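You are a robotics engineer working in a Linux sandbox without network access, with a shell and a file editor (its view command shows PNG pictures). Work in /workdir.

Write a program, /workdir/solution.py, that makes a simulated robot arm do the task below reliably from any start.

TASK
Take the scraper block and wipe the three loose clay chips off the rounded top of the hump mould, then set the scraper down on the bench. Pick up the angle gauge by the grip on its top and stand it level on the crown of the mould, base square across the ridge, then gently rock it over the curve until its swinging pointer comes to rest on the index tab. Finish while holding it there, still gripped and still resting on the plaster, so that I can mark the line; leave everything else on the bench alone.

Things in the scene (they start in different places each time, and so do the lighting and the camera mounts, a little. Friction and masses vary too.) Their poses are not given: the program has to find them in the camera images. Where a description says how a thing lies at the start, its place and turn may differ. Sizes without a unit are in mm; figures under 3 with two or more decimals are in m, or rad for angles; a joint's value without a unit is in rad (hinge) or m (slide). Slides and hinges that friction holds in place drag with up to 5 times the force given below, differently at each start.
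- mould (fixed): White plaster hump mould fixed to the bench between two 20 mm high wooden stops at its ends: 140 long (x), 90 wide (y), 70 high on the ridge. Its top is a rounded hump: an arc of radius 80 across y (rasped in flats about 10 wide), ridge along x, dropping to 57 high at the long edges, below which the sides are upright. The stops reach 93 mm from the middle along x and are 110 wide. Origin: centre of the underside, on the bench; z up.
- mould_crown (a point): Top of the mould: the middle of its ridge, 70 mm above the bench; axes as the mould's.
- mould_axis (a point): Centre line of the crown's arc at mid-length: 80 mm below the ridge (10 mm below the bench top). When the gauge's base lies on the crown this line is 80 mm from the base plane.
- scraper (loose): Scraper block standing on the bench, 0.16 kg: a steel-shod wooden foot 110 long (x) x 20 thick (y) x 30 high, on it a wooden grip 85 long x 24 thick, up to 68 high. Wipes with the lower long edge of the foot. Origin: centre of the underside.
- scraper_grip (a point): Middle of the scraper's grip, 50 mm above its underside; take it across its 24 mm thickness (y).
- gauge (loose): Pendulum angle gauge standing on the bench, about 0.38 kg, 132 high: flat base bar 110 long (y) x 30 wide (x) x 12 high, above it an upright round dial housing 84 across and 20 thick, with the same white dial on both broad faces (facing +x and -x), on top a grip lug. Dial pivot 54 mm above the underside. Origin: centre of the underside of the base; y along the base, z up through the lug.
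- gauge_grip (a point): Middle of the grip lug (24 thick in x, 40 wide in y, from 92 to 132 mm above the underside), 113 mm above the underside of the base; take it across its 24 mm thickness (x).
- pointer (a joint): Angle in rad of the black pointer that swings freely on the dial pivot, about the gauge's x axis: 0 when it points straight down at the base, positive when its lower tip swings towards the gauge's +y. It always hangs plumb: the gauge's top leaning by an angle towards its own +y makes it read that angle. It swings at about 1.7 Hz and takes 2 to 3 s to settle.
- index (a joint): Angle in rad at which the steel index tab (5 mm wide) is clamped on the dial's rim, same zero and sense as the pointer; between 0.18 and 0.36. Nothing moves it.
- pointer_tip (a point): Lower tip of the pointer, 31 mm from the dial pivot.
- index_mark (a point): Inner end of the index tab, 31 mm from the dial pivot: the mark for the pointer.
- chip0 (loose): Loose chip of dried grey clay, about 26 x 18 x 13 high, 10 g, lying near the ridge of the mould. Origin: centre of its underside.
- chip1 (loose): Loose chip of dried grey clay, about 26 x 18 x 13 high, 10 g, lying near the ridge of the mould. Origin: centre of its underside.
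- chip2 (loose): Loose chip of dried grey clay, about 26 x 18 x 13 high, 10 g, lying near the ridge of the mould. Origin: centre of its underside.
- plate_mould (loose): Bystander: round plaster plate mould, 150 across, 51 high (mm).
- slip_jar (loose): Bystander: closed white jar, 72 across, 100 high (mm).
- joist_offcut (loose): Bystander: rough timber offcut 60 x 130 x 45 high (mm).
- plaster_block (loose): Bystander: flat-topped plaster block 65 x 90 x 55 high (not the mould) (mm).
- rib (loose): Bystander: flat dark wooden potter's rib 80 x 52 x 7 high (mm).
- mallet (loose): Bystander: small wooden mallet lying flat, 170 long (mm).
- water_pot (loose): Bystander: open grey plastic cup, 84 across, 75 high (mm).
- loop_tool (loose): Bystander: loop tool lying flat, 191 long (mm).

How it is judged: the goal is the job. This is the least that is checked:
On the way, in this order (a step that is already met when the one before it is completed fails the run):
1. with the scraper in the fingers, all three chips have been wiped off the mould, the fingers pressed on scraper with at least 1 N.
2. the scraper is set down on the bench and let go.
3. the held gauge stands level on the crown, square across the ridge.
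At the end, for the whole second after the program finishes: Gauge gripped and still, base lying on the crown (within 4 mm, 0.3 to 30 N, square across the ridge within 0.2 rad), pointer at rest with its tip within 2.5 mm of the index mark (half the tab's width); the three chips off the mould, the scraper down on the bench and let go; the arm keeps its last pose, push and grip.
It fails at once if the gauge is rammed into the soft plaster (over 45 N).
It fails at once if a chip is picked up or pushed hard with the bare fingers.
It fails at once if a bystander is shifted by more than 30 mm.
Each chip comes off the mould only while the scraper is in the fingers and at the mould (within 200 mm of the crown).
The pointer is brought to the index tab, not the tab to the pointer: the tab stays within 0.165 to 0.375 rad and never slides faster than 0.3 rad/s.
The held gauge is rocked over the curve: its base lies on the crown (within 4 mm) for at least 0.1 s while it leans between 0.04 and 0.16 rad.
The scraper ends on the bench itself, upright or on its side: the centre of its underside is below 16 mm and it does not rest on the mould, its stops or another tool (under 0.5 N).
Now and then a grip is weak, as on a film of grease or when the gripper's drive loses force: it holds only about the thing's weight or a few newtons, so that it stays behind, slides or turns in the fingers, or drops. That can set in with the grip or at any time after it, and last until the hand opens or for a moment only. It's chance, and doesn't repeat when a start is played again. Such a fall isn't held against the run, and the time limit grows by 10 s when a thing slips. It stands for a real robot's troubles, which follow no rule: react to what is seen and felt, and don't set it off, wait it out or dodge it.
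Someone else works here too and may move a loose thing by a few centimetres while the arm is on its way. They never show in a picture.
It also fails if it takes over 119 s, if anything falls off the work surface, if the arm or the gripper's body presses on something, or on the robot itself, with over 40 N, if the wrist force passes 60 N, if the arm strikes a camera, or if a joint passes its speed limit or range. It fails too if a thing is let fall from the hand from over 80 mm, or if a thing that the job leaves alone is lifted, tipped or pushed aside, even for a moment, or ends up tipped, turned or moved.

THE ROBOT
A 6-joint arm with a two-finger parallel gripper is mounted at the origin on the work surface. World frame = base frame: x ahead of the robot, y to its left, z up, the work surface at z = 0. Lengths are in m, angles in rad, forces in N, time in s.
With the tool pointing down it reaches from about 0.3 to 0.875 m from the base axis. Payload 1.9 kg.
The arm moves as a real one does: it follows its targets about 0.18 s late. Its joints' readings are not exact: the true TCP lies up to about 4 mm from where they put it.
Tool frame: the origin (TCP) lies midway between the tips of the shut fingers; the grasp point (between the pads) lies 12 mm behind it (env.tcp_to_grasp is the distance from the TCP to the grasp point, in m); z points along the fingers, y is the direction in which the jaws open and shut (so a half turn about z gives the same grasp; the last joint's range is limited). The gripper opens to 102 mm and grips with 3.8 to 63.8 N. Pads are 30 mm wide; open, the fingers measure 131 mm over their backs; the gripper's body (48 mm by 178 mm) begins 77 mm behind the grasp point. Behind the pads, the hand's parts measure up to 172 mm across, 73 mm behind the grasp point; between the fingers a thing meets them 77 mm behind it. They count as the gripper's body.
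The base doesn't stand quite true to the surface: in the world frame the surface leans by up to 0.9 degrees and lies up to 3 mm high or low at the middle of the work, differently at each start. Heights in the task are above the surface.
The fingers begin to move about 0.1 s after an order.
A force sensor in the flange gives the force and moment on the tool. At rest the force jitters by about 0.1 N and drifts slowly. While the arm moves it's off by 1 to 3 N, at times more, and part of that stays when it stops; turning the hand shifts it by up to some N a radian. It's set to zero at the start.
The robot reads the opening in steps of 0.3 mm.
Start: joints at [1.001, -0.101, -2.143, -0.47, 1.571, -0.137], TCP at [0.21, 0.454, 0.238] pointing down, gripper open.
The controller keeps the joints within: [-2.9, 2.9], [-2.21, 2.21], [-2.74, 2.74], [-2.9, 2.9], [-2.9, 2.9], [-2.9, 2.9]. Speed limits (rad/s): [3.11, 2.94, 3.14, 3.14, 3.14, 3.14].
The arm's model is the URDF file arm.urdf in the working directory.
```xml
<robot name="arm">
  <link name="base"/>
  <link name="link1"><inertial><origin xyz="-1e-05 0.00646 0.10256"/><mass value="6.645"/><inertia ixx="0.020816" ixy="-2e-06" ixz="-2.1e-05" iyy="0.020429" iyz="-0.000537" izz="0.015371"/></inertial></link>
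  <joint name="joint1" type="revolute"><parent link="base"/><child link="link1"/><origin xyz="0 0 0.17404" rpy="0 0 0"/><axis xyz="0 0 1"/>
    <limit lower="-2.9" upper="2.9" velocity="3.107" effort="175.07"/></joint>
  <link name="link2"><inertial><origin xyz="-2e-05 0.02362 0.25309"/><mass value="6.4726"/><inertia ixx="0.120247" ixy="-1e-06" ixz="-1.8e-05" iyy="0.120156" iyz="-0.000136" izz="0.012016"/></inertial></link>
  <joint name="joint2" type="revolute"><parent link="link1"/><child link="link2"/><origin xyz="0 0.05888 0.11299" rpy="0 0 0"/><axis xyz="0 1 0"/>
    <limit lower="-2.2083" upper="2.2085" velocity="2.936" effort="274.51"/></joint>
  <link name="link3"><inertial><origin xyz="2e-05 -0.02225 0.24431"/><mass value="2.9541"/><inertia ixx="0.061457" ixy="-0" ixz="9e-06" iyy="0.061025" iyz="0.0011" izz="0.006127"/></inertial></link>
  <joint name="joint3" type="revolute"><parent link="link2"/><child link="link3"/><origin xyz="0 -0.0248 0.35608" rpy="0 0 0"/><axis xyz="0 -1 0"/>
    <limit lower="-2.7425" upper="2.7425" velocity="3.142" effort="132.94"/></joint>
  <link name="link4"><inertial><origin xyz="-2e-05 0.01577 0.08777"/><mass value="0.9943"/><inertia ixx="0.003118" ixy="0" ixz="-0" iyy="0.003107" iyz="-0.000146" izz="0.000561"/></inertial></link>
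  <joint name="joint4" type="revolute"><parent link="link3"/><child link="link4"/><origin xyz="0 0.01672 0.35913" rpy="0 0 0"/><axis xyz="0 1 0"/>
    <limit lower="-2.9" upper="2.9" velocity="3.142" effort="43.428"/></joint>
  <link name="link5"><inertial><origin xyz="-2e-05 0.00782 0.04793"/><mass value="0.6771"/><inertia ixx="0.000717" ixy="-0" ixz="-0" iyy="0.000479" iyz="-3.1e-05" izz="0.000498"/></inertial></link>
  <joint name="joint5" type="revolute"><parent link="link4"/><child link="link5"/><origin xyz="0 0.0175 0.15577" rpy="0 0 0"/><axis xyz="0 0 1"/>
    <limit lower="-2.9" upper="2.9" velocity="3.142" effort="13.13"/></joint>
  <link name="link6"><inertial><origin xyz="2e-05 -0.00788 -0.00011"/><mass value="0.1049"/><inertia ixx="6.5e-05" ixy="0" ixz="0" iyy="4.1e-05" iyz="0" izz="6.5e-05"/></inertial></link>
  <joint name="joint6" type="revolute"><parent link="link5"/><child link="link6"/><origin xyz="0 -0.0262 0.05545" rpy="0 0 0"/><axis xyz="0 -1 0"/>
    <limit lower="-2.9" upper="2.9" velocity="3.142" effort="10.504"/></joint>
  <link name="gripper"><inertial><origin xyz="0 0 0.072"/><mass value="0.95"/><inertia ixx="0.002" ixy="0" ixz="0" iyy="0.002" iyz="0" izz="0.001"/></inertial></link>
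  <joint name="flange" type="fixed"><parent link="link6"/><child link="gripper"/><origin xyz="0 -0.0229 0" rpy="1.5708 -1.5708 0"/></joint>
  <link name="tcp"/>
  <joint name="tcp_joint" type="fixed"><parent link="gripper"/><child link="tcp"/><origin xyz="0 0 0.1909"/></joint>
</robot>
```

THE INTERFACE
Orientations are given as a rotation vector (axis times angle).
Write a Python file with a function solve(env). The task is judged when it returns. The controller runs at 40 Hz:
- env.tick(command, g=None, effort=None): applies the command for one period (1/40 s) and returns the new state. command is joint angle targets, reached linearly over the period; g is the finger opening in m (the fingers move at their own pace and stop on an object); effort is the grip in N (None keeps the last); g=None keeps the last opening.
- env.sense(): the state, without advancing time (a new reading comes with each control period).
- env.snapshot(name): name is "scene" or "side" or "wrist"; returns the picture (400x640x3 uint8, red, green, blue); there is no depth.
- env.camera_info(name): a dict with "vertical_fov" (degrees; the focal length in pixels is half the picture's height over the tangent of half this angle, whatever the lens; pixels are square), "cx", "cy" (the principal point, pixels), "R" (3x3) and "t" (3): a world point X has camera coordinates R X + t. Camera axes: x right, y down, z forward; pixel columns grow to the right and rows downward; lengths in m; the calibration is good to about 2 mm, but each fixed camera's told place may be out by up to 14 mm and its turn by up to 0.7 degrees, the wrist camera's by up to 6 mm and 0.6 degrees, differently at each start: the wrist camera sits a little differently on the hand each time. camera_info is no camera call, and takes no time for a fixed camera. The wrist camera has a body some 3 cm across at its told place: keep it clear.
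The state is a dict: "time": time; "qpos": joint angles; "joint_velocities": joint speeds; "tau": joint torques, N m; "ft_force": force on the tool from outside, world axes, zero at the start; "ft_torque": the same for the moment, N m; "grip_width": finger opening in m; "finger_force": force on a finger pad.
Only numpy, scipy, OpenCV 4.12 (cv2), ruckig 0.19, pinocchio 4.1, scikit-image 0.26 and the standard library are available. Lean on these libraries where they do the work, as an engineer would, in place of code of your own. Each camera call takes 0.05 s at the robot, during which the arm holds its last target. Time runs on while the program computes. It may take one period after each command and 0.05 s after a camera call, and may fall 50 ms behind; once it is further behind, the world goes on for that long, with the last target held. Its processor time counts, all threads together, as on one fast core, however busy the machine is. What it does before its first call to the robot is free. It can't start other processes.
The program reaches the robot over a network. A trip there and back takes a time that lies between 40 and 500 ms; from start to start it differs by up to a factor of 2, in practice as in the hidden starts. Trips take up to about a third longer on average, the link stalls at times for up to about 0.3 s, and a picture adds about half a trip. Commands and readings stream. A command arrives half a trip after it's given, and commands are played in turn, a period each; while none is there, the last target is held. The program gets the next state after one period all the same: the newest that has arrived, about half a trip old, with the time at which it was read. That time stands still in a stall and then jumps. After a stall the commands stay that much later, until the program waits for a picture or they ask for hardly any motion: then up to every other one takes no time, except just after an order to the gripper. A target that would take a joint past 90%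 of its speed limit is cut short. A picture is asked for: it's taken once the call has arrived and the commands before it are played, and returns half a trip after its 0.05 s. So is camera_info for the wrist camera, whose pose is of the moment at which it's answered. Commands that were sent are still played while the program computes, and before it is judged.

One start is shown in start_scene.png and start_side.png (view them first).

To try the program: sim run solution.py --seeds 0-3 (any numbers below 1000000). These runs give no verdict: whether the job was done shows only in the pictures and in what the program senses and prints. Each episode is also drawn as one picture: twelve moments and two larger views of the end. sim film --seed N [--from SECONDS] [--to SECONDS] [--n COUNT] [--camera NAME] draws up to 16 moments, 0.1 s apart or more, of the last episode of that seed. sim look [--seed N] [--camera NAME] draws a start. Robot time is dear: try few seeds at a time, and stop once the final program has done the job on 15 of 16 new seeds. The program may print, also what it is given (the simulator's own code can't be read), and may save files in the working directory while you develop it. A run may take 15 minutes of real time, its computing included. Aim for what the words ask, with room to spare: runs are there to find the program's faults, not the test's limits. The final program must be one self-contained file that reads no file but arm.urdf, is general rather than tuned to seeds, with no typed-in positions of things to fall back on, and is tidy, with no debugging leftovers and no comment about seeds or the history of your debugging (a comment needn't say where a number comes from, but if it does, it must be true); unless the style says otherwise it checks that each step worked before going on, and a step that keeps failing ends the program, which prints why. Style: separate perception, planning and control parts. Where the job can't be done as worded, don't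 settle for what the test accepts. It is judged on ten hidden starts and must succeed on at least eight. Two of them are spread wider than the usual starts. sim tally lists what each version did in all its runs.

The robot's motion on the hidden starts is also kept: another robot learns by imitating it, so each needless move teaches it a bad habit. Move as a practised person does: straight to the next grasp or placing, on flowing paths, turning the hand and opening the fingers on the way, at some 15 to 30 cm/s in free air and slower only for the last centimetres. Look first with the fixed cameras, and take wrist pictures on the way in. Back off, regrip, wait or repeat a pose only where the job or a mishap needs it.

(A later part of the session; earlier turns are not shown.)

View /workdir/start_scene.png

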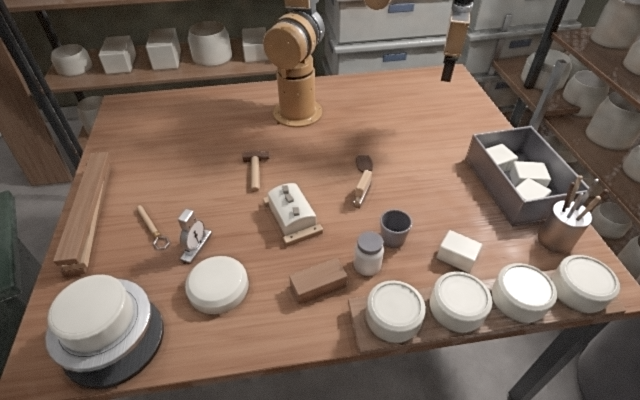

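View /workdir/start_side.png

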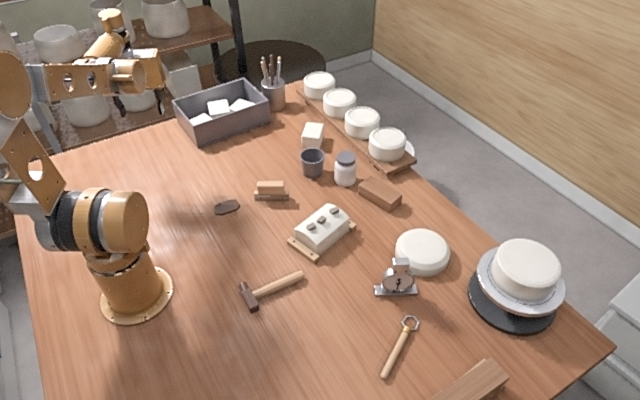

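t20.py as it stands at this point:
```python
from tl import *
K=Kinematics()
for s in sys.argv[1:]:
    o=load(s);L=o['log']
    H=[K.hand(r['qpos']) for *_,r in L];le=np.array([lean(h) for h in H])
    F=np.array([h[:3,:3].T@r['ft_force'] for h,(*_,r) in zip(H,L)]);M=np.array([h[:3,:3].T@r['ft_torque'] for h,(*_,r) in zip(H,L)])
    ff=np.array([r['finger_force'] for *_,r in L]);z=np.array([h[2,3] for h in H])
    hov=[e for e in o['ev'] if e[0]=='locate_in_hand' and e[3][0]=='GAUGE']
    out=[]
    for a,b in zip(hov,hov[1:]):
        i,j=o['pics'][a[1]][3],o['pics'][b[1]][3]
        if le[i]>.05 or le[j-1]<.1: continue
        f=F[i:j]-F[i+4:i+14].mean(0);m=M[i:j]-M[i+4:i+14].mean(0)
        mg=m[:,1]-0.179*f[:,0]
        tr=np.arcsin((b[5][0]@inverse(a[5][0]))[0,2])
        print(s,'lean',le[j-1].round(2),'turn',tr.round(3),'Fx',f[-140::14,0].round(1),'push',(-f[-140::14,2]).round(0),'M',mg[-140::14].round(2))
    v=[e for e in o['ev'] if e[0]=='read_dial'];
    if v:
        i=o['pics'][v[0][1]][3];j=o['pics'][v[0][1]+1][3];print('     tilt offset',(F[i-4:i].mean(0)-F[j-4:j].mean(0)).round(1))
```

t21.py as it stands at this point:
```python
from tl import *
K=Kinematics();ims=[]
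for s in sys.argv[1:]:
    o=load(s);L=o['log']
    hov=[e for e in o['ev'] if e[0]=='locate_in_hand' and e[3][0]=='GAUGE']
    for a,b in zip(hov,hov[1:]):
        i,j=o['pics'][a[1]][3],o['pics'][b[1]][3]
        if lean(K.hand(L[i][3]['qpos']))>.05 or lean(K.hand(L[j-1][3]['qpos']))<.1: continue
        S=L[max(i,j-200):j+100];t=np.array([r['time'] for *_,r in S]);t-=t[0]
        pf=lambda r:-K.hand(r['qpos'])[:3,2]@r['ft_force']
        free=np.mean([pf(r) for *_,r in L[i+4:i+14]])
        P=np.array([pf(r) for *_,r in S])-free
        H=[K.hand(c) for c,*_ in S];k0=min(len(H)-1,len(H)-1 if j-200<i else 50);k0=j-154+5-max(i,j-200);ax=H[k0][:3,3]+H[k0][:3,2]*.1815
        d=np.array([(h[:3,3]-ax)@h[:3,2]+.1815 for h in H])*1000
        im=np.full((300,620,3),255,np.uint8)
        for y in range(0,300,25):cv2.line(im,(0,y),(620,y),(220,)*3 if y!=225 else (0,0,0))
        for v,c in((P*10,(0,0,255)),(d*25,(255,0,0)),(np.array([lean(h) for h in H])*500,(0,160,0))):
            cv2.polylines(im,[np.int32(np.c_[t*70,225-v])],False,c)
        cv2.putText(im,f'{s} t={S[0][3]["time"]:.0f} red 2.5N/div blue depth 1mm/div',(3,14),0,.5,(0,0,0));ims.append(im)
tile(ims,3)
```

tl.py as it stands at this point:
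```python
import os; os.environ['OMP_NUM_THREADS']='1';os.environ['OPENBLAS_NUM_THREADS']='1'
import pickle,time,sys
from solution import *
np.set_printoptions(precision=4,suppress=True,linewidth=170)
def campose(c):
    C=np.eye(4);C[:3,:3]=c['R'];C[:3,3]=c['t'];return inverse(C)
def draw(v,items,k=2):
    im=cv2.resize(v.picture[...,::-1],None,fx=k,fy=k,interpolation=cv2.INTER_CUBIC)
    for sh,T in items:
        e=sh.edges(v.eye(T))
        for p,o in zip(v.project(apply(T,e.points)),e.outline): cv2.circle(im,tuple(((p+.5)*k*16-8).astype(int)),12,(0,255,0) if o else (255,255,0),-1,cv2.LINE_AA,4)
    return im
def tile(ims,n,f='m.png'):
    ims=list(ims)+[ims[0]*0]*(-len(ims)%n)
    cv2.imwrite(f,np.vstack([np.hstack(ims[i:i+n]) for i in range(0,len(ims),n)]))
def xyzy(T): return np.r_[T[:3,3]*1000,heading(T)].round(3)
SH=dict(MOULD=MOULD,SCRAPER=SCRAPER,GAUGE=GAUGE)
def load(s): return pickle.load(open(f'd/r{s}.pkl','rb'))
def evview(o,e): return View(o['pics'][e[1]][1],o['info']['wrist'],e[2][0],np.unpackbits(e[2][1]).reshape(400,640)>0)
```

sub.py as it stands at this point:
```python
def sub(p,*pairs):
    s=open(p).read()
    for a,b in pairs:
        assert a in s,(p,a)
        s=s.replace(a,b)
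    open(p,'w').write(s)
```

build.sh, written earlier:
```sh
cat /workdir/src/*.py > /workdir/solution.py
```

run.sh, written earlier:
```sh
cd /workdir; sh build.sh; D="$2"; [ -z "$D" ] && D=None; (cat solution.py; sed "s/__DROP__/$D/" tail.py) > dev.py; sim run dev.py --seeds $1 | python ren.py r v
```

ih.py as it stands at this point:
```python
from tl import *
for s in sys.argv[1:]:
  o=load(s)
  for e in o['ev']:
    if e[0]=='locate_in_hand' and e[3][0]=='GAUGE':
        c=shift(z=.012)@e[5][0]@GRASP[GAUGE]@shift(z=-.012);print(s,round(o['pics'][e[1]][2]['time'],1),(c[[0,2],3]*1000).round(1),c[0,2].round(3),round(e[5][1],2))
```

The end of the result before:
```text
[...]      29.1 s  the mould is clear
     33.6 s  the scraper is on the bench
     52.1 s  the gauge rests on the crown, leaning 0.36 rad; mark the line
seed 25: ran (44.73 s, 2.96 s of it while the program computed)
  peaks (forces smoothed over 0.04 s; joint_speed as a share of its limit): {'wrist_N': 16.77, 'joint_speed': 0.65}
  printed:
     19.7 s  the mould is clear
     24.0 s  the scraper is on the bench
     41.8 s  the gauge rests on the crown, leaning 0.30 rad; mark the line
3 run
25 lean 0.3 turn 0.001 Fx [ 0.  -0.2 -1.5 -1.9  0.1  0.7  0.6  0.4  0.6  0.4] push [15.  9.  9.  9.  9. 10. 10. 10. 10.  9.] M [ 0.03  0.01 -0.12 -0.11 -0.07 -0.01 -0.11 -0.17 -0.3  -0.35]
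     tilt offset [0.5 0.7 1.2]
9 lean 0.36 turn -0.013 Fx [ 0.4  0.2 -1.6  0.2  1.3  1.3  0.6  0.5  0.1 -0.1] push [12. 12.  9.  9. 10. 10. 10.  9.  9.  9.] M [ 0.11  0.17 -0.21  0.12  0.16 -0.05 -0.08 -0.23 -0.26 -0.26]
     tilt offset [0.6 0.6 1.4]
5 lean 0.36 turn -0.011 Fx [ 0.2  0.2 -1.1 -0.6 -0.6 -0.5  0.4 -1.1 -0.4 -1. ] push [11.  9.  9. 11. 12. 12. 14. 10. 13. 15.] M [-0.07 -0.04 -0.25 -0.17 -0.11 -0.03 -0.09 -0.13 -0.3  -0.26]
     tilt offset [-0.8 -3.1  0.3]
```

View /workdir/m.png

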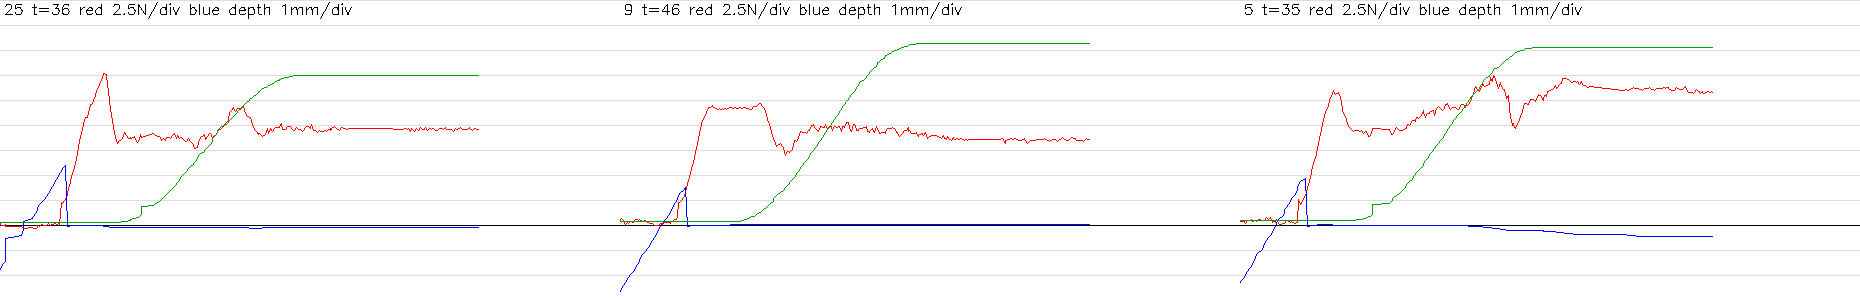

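```bash
cd /workdir && sh build.sh; awk 'length>120' solution.py; md5sum solution.py; sim run solution.py --seeds 200-203; sim run solution.py --seeds 204-207
```

```text
14b19e9a1385214069d60c0ddd88a2e3  solution.py
seed 200: ran (83.08 s, 3.21 s of it while the program computed)
  peaks (forces smoothed over 0.04 s; joint_speed as a share of its limit): {'wrist_N': 20.44, 'joint_speed': 0.53}
  printed:
     16.8 s  the mould is clear
     21.5 s  the scraper is on the bench
     40.3 s  the grip gave way on the crown
     49.1 s  the grip gave way on the crown
     49.6 s  mishap: the gauge has shifted in the fingers
     70.8 s  the grip gave way on the crown
     81.5 s  the gauge rests on the crown, leaning 0.22 rad; mark the line
seed 201: ran (43.55 s, 3.02 s of it while the program computed)
  peaks (forces smoothed over 0.04 s; joint_speed as a share of its limit): {'wrist_N': 21.62, 'joint_speed': 0.41}
  printed:
     18.6 s  the mould is clear
     23.2 s  the scraper is on the bench
     42.0 s  the gauge rests on the crown, leaning 0.28 rad; mark the line
seed 202: ran (76.29 s, 3.1 s of it while the program computed)
  peaks (forces smoothed over 0.04 s; joint_speed as a share of its limit): {'wrist_N': 13.57, 'joint_speed': 0.59}
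  printed:
     18.5 s  the mould is clear
     23.0 s  the scraper is on the bench
     42.2 s  the grip gave way on the crown
     52.3 s  the grip gave way on the crown
     52.9 s  mishap: the gauge has shifted in the fingers
     74.7 s  the gauge rests on the crown, leaning 0.28 rad; mark the line
seed 203: ran (75.18 s, 3.27 s of it while the program computed)
  peaks (forces smoothed over 0.04 s; joint_speed as a share of its limit): {'wrist_N': 13.48, 'joint_speed': 0.46}; upsets: ['scraper was moved 23 mm at 6.1 s']
  printed:
     18.4 s  the mould is clear
     23.7 s  the scraper is on the bench
     42.3 s  the grip gave way on the crown
     51.9 s  the grip gave way on the crown
     52.4 s  mishap: the gauge has shifted in the fingers
     73.5 s  the gauge rests on the crown, leaning 0.27 rad; mark the line
seed 200 drawn, picture: /workdir/pics/film_89_200.png
seed 201 drawn, picture: /workdir/pics/film_89_201.png
seed 202 drawn, picture: /workdir/pics/film_89_202.png
seed 203 drawn, picture: /workdir/pics/film_89_203.png
4 run
seed 204: ran (38.76 s, 2.85 s of it while the program computed)
  peaks (forces smoothed over 0.04 s; joint_speed as a share of its limit): {'wrist_N': 20.94, 'joint_speed': 0.53}
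  printed:
     15.9 s  the mould is clear
     20.2 s  the scraper is on the bench
     37.2 s  the gauge rests on the crown, leaning 0.34 rad; mark the line
seed 205: ran (38.77 s, 2.99 s of it while the program computed)
  peaks (forces smoothed over 0.04 s; joint_speed as a share of its limit): {'wrist_N': 12.31, 'joint_speed': 0.43}; upsets: ['scraper was moved 21 mm at 5.4 s']
  printed:
     16.7 s  the mould is clear
     20.7 s  the scraper is on the bench
     37.1 s  the gauge rests on the crown, leaning 0.36 rad; mark the line
seed 206: ran (41.03 s, 3.02 s of it while the program computed)
  peaks (forces smoothed over 0.04 s; joint_speed as a share of its limit): {'wrist_N': 12.47, 'joint_speed': 0.47}; upsets: ['scraper was moved 22 mm at 4.8 s']
  printed:
     17.5 s  the mould is clear
     21.7 s  the scraper is on the bench
     39.6 s  the gauge rests on the crown, leaning 0.33 rad; mark the line
seed 207: ran (62.94 s, 2.99 s of it while the program computed)
  peaks (forces smoothed over 0.04 s; joint_speed as a share of its limit): {'wrist_N': 12.92, 'joint_speed': 0.44}; upsets: ['scraper was moved 16 mm at 4.6 s']
  printed:
     16.4 s  the mould is clear
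     20.7 s  the scraper is on the bench
     38.3 s  the grip gave way on the crown
     40.3 s  mishap: the gauge has slid in the fingers
     61.4 s  the gauge rests on the crown, leaning 0.30 rad; mark the line
seed 204 drawn, picture: /workdir/pics/film_93_204.png
seed 205 drawn, picture: /workdir/pics/film_93_205.png
seed 206 drawn, picture: /workdir/pics/film_93_206.png
seed 207 drawn, picture: /workdir/pics/film_93_207.png
4 run
```

```bash
cd /workdir && sh run.sh 202,203 | grep -v drawn; python ih.py 202 203; python t20.py 202 203; sed -i 's/j+100/j+140/' t21.py; python t21.py 202 203
```

View /workdir/m.png

```text
seed 202: ran (44.92 s, 2.77 s of it while the program computed)
  peaks (forces smoothed over 0.04 s; joint_speed as a share of its limit): {'wrist_N': 13.15, 'joint_speed': 0.59}
  printed:
     18.2 s  the mould is clear
     22.8 s  the scraper is on the bench
     42.1 s  the gauge rests on the crown, leaning 0.27 rad; mark the line
seed 203: ran (46.19 s, 2.62 s of it while the program computed)
  peaks (forces smoothed over 0.04 s; joint_speed as a share of its limit): {'wrist_N': 13.14, 'joint_speed': 0.56}; upsets: ['scraper was moved 23 mm at 5.7 s']
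  printed:
     19.7 s  the mould is clear
     24.4 s  the scraper is on the bench
     43.2 s  the gauge rests on the crown, leaning 0.27 rad; mark the line
2 run
202 33.9 [0.  5.3] -0.002 0.71
202 41.8 [-0.3  3.9] -0.018 0.52
203 36.0 [-0.6  2.4] 0.012 0.64
203 42.9 [-0.6  2.4] 0.013 0.51
202 lean 0.26 turn -0.016 Fx [-0.5 -0.7  0.4  0.3 -0.7 -1.2 -1.8 -0.8 -0.6 -0.6] push [ 8.  9.  9. 10. 10. 10. 12. 11. 11. 11.] M [ 0.02 -0.01  0.18  0.1   0.1   0.01  0.23  0.12  0.18  0.24]
     tilt offset [-0.3  2.  -0.5]
203 lean 0.27 turn 0.001 Fx [ 0.1  0.  -0.3 -0.6 -0.5 -1.1 -1.7 -2.3 -1.7 -2. ] push [10.  9.  8.  8. 10.  9. 10. 10. 10. 10.] M [ 0.02  0.01 -0.06  0.08  0.12  0.07  0.17  0.28  0.42  0.39]
     tilt offset [-0.4  1.5  0.1]
```

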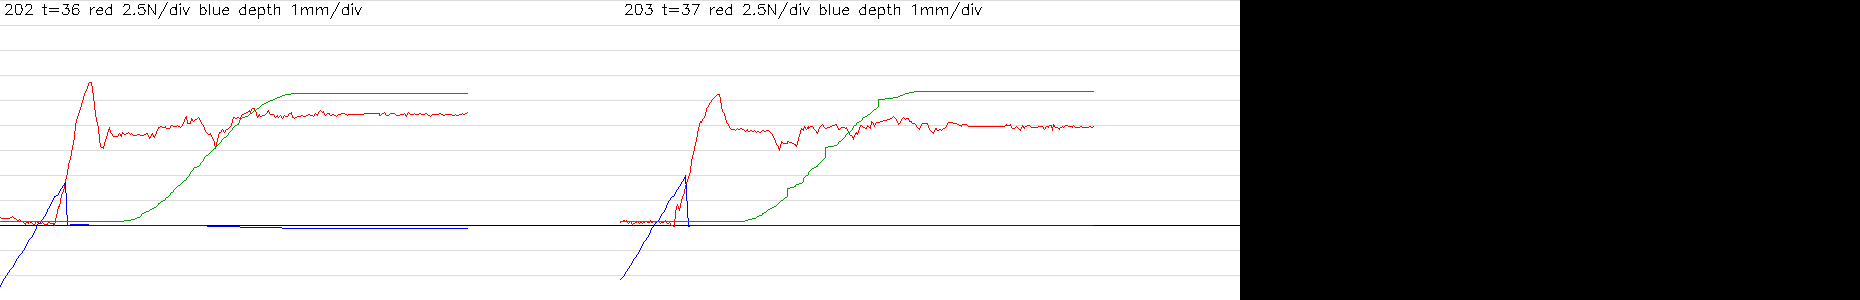

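```bash
cd /workdir && python - <<'EOF'
import subprocess,cv2,numpy as np
rows=[]
for s,ts in ((200,(32.5,36.0,39.9,42.5,48.7)),(207,(30.5,34.0,36.0,37.9,40.1))):
    row=[]
    for t in ts:
        out=subprocess.run(f'sim film --seed {s} --from {t} --to {t+0.1} --n 1 --camera wrist',shell=True,capture_output=True,text=True).stdout
        im=cv2.imread(out.split()[-1]);c=im[60:340,240:430];c=cv2.resize(c,None,fx=2,fy=2,interpolation=cv2.INTER_CUBIC)
        cv2.putText(c,f'{s} {t}',(3,14),0,.5,(0,0,255))
        for y in range(0,560,40):cv2.line(c,(0,y),(25,y),(0,255,0))
        row.append(c)
    rows.append(np.hstack(row))
cv2.imwrite('m.png',np.vstack(rows))
EOF
```

View /workdir/m.png

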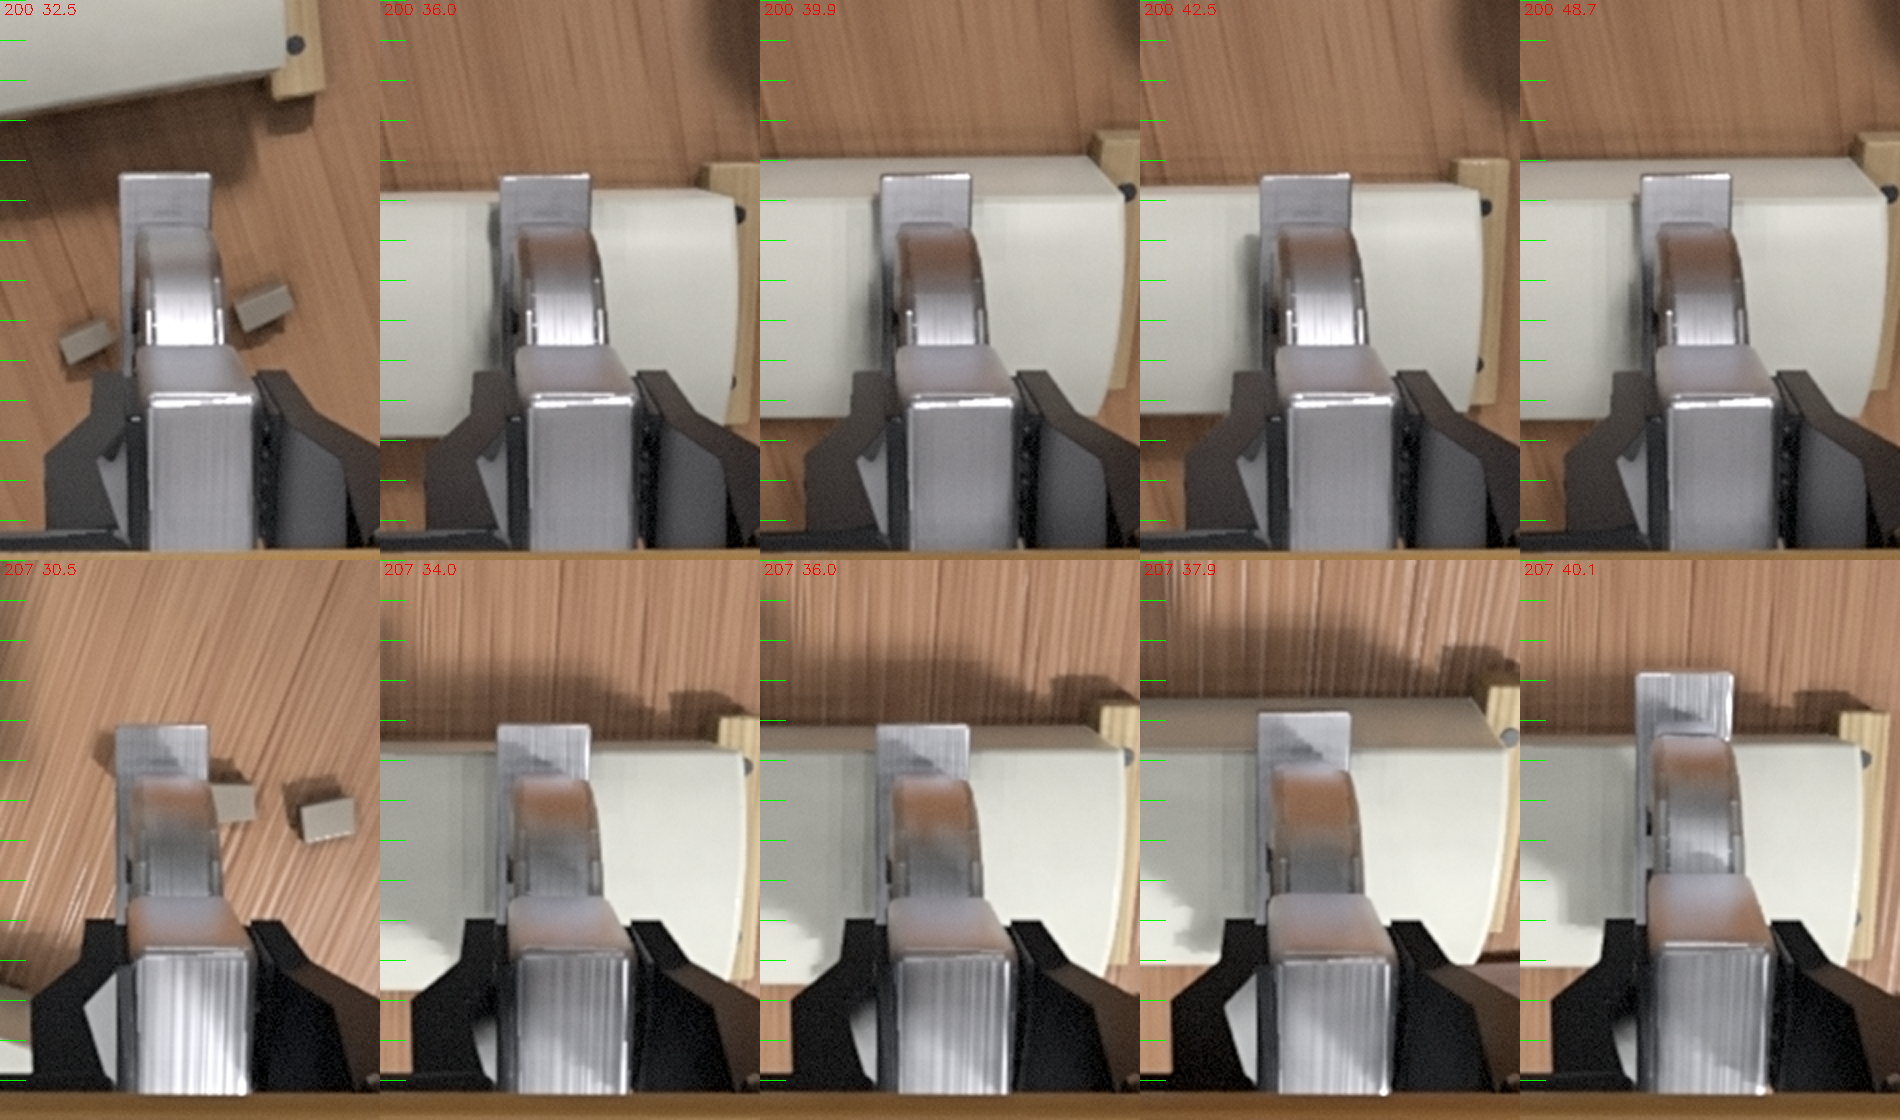

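```bash
cd /workdir && sh run.sh 200 | grep -v drawn; python ih.py 200; cat > t22.py <<'EOF'
from tl import *
import glob
K=Kinematics()
def search_(view,shape,hand,held,wf):
    pivot = hand @ shift(z=-0.012)
    at_rest = inverse(pivot) @ hand @ held
    slides = lattice((-10, 10, 41), 0, (-3, 24, 19))
    out=[]
    for angle in np.arange(-0.3, 0.301, 0.015):
        pose = pivot @ turn("y", angle) @ at_rest
        sc=[match(view, HELD[shape], pose, (slides+(0,d,0)) @ hand[:3, :3].T, 1.0) for d in ((0,-.03,.03) if wf else (0,))]
        score=sc[0]-(wf*np.maximum(0,np.minimum(sc[1],sc[2])) if wf else 0)
        score -= 30 * np.abs(slides[:, 0]) + 3 * np.abs(slides[:, 2]) + abs(angle)
        out.append((angle,score.max()))
    out=np.array(out);near=np.abs(out[:,0])<.031
    return out[out[:,1].argmax(),0].round(3),(out[near,1].max()-out[~near,1].max()).round(2)
for s in [200,202,203,102,25,26,24,23,22,21,17,3,4,5,6,7,8,9,10,11,12]:
    o=load(s);prev=None
    for e in o['ev']:
        if e[0]=='locate_in_hand' and e[3][0]=='GAUGE':
            v=evview(o,e);hand,held=e[3][1:3];txt=''
            if lean(hand)>.1 and prev is not None:
                sp=[.0005,.001,.002,.01,.003,.003]
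                st=fit([v],HELD[GAUGE],hand@prev,sp,windows=(2,2));txt=f'stay {st.quality:.2f} best {e[5][1]:.2f} wrong '+' '.join('%.2f'%fit([v],HELD[GAUGE],hand@shift(z=-.012)@turn('y',a)@shift(z=.012)@prev,sp,windows=(2,2)).quality for a in (-.08,-.05,.05,.08))
            prev=e[5][0]
            print(s,round(lean(hand),2),search_(v,GAUGE,hand,held,0),search_(v,GAUGE,hand,held,1.0),txt)
EOF
python t22.py | sed 's/np.float64//g'
```

```text
seed 200: ran (118.28 s, 3.85 s of it while the program computed)
  peaks (forces smoothed over 0.04 s; joint_speed as a share of its limit): {'wrist_N': 19.32, 'joint_speed': 0.55}
  printed:
     17.0 s  the mould is clear
     21.6 s  the scraper is on the bench
     41.2 s  the grip gave way on the crown
     51.0 s  the grip gave way on the crown
     51.7 s  mishap: the gauge has shifted in the fingers
     72.8 s  the grip gave way on the crown
     82.5 s  the grip gave way on the crown
     83.1 s  mishap: the gauge has shifted in the fingers
    104.8 s  the grip gave way on the crown
    115.2 s  the gauge rests on the crown, leaning 0.23 rad; mark the line
1 run
200 33.6 [-0.1  1.1] -0.006 0.66
200 41.2 [-0.7 -2.5] 0.049 0.6
200 43.4 [-0.2  1.1] -0.006 0.64
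200 51.0 [-0.9 -2.3] 0.043 0.86
200 65.4 [0.4 1. ] -0.005 0.65
200 72.8 [-0.4 -2.3] 0.046 0.6
200 74.9 [-0.6 -2.3] 0.014 0.6
200 82.5 [-0.3 -2.5] 0.045 0.75
200 96.7 [-0.2 -2.6] 0.001 0.75
200 104.8 [-0.9 -2.6] 0.047 0.62
200 106.9 [-0.2 -2.5] 0.001 0.73
200 115.0 [-0.2 -2.4] 0.029 0.64
200 0.01 ((0.0), (0.15)) ((0.015), (0.11)) 
200 0.23 ((0.045), (-0.03)) ((0.0), (0.18)) stay 0.60 best 0.60 wrong 0.30 0.24 0.50 0.33
200 0.0 ((0.0), (0.16)) ((0.015), (0.12)) 
200 0.23 ((0.045), (-0.01)) ((0.0), (0.18)) stay 0.60 best 0.86 wrong 0.30 0.26 0.59 0.26
200 0.01 ((0.0), (0.17)) ((0.015), (0.15)) 
200 0.23 ((0.045), (-0.05)) ((0.0), (0.17)) stay 0.64 best 0.60 wrong 0.30 0.25 0.51 0.30
200 0.0 ((0.015), (0.09)) ((0.015), (0.09)) 
200 0.23 ((0.045), (-0.03)) ((0.0), (0.16)) stay 0.66 best 0.75 wrong 0.15 0.18 0.55 0.21
200 0.01 ((0.0), (0.15)) ((0.015), (0.14)) 
200 0.23 ((0.045), (-0.05)) ((0.0), (0.18)) stay 0.60 best 0.62 wrong 0.29 0.17 0.67 0.25
200 0.0 ((0.0), (0.15)) ((0.015), (0.12)) 
200 0.23 ((0.03), (0.03)) ((0.0), (0.21)) stay 0.60 best 0.64 wrong 0.30 0.18 0.61 0.19
202 0.01 ((0.0), (0.18)) ((0.0), (0.19)) 
202 0.26 ((-0.015), (0.0)) ((-0.015), (0.14)) stay 0.55 best 0.52 wrong 0.31 0.16 0.19 0.45
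203 0.01 ((0.015), (0.14)) ((0.015), (0.14)) 
203 0.27 ((0.015), (0.02)) ((0.015), (0.14)) stay 0.44 best 0.51 wrong 0.18 0.14 0.43 0.44
102 0.01 ((0.0), (0.11)) ((0.0), (0.11)) 
102 0.32 ((0.015), (0.01)) ((0.015), (0.11)) stay 0.63 best 0.59 wrong 0.24 0.26 0.22 0.40
25 0.01 ((0.015), (0.14)) ((0.015), (0.14)) 
25 0.3 ((0.015), (0.16)) ((0.015), (0.16)) stay 0.67 best 0.61 wrong 0.16 0.08 0.14 0.09
26 0.01 ((0.0), (0.21)) ((0.0), (0.21)) 
26 0.23 ((0.0), (0.18)) ((0.0), (0.21)) stay 0.53 best 0.52 wrong 0.05 0.20 0.27 0.31
24 0.01 ((0.015), (0.11)) ((0.015), (0.11)) 
24 0.33 ((0.15), (-0.1)) ((0.15), (-0.25)) stay 0.09 best 0.43 wrong 0.34 0.20 0.14 0.05
24 0.01 ((0.0), (0.15)) ((0.0), (0.17)) 
24 0.33 ((0.0), (0.16)) ((0.0), (0.16)) stay 0.69 best 0.71 wrong 0.21 0.14 0.28 0.20
23 0.0 ((0.0), (0.2)) ((0.0), (0.2)) 
23 0.19 ((0.0), (0.19)) ((0.0), (0.19)) stay 0.53 best 0.56 wrong 0.11 0.14 0.20 0.16
22 0.01 ((0.0), (0.18)) ((0.015), (0.09)) 
22 0.27 ((0.0), (0.09)) ((0.0), (0.16)) stay 0.41 best 0.51 wrong 0.07 0.12 0.13 0.08
21 0.01 ((0.0), (0.18)) ((0.0), (0.27)) 
21 0.27 ((0.0), (0.17)) ((0.0), (0.17)) stay 0.70 best 0.67 wrong 0.11 0.13 0.30 0.09
17 0.01 ((0.0), (0.19)) ((0.0), (0.19)) 
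17 0.33 ((0.0), (0.17)) ((0.0), (0.17)) stay 0.62 best 0.63 wrong 0.18 0.24 0.25 0.11
3 0.01 ((0.015), (0.1)) ((0.015), (0.11)) 
3 0.31 ((0.0), (0.12)) ((0.0), (0.12)) stay 0.62 best 0.72 wrong 0.14 0.16 0.17 0.18
4 0.0 ((0.0), (0.2)) ((0.0), (0.27)) 
4 0.28 ((-0.015), (0.17)) ((-0.015), (0.19)) stay 0.66 best 0.68 wrong 0.10 0.13 0.33 0.17
5 0.01 ((0.015), (0.09)) ((0.015), (0.09)) 
5 0.36 ((0.0), (0.12)) ((0.0), (0.12)) stay 0.62 best 0.69 wrong 0.22 0.09 0.15 0.17
6 0.01 ((0.0), (0.18)) ((0.0), (0.2)) 
6 0.29 ((0.0), (0.16)) ((0.0), (0.16)) stay 0.53 best 0.61 wrong 0.07 0.11 0.19 0.33
7 0.01 ((0.0), (0.08)) ((0.015), (0.07)) 
7 0.27 ((0.0), (0.15)) ((0.0), (0.15)) stay 0.77 best 0.75 wrong 0.12 0.14 0.25 0.13
8 0.01 ((0.0), (0.26)) ((0.0), (0.27)) 
8 0.24 ((0.0), (0.23)) ((0.0), (0.23)) stay 0.66 best 0.66 wrong 0.11 0.16 0.25 0.20
9 0.01 ((0.015), (0.08)) ((0.015), (0.08)) 
9 0.36 ((0.0), (0.12)) ((0.0), (0.12)) stay 0.64 best 0.65 wrong 0.15 0.12 0.16 0.08
10 0.01 ((0.0), (0.2)) ((0.0), (0.23)) 
10 0.26 ((0.0), (0.14)) ((0.0), (0.14)) stay 0.65 best 0.66 wrong 0.15 0.20 0.19 0.12
11 0.0 ((0.0), (0.18)) ((0.0), (0.2)) 
11 0.3 ((0.0), (0.13)) ((0.0), (0.13)) stay 0.58 best 0.64 wrong 0.15 0.18 0.28 0.22
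12 0.01 ((0.0), (0.14)) ((0.015), (0.15)) 
12 0.37 ((0.0), (0.21)) ((0.0), (0.21)) stay 0.57 best 0.62 wrong 0.15 0.09 0.23 0.29
```

```bash
cd /workdir && python - <<'EOF'
from sub import sub
sub('src/2perc.py',('''    slides = lattice((-10, 10, 41), 0, (-3, 24, 19))
    best = (-np.inf, None)
    for angle in np.arange(-0.3, 0.301, 0.015):
        pose = pivot @ turn("y", angle) @ at_rest
        score = match(view, HELD[shape], pose, slides @ hand[:3, :3].T, 1.0)
        score -= 30 * np.abs(slides[:, 0]) + 3 * np.abs(slides[:, 2]) + abs(angle)
        if score.max() > best[0]:
            best = score.max(), shift(*hand[:3, :3] @ slides[score.argmax()]) @ pose
''','''    slides = lattice((-10, 10, 41), 0, (-3, 24, 19))
    moves, aside = slides @ hand[:3, :3].T, 0.03 * hand[:3, 1]
    best = (-np.inf, None)
    for angle in sorted(np.arange(-0.3, 0.301, 0.015), key=abs):
        pose = pivot @ turn("y", angle) @ at_rest
        score = match(view, HELD[shape], pose, moves, 1.0)
        score -= 30 * np.abs(slides[:, 0]) + 3 * np.abs(slides[:, 2]) + abs(angle)
        if shape is GAUGE and score.max() > best[0]:  # edges that run on to both sides are the mould's
            left, right = (match(view, HELD[shape], pose, moves + side * aside, 1.0) for side in (-1, 1))
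            score -= np.minimum(left, right).clip(0.0)
        if score.max() > best[0]:
            best = score.max(), shift(*moves[score.argmax()]) @ pose
'''))
EOF
sh build.sh; cat > t23.py <<'EOF'
from tl import *
for s in [200,202,203,102,25,26,24,23,22,21,17,3,4,5,6,7,8,9,10,11,12]:
    o=load(s);r=[];t=time.time()
    for e in o['ev']:
        if e[0]=='locate_in_hand' and e[3][0]=='GAUGE':
            h=locate_in_hand(evview(o,e),GAUGE,*e[3][1:3]).pose;c=shift(z=.012)@h@GRASP[GAUGE]@shift(z=-.012);r.append('%.3f/%.0f'%(c[0,2],c[2,3]*1000))
    print(s,*r,'  %.2fs'%((time.time()-t)/len(r)))
EOF
python t23.py
```

```text
200 0.011/-2 -0.002/-2 0.011/-2 -0.001/-1 0.010/-2 -0.001/-1 0.014/-2 -0.000/-2 0.010/-2 0.001/-2 0.010/-2 0.001/-2   0.05s
202 -0.002/5 -0.018/4   0.05s
203 0.008/-0 0.013/2   0.05s
102 -0.003/-2 0.013/-1   0.05s
25 0.011/-2 0.012/-1   0.05s
26 -0.002/-1 -0.003/1   0.05s
24 0.012/-2 0.147/-1 -0.003/-2 -0.002/1   0.05s
23 0.002/-1 -0.004/-2   0.05s
22 0.013/-0 -0.002/-2   0.05s
21 0.001/-2 -0.004/-2   0.05s
17 0.001/-2 -0.005/1   0.05s
3 0.011/0 -0.000/-0   0.05s
4 -0.003/-3 -0.015/-0   0.05s
5 0.013/-1 0.003/4   0.05s
6 -0.001/-2 -0.007/-0   0.05s
7 0.013/-2 0.001/-1   0.05s
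8 -0.002/1 -0.006/1   0.05s
9 0.009/-2 -0.001/2   0.05s
10 -0.004/1 -0.002/2   0.05s
11 0.003/-3 -0.004/1   0.05s
12 0.013/1 -0.004/-2   0.05s
```

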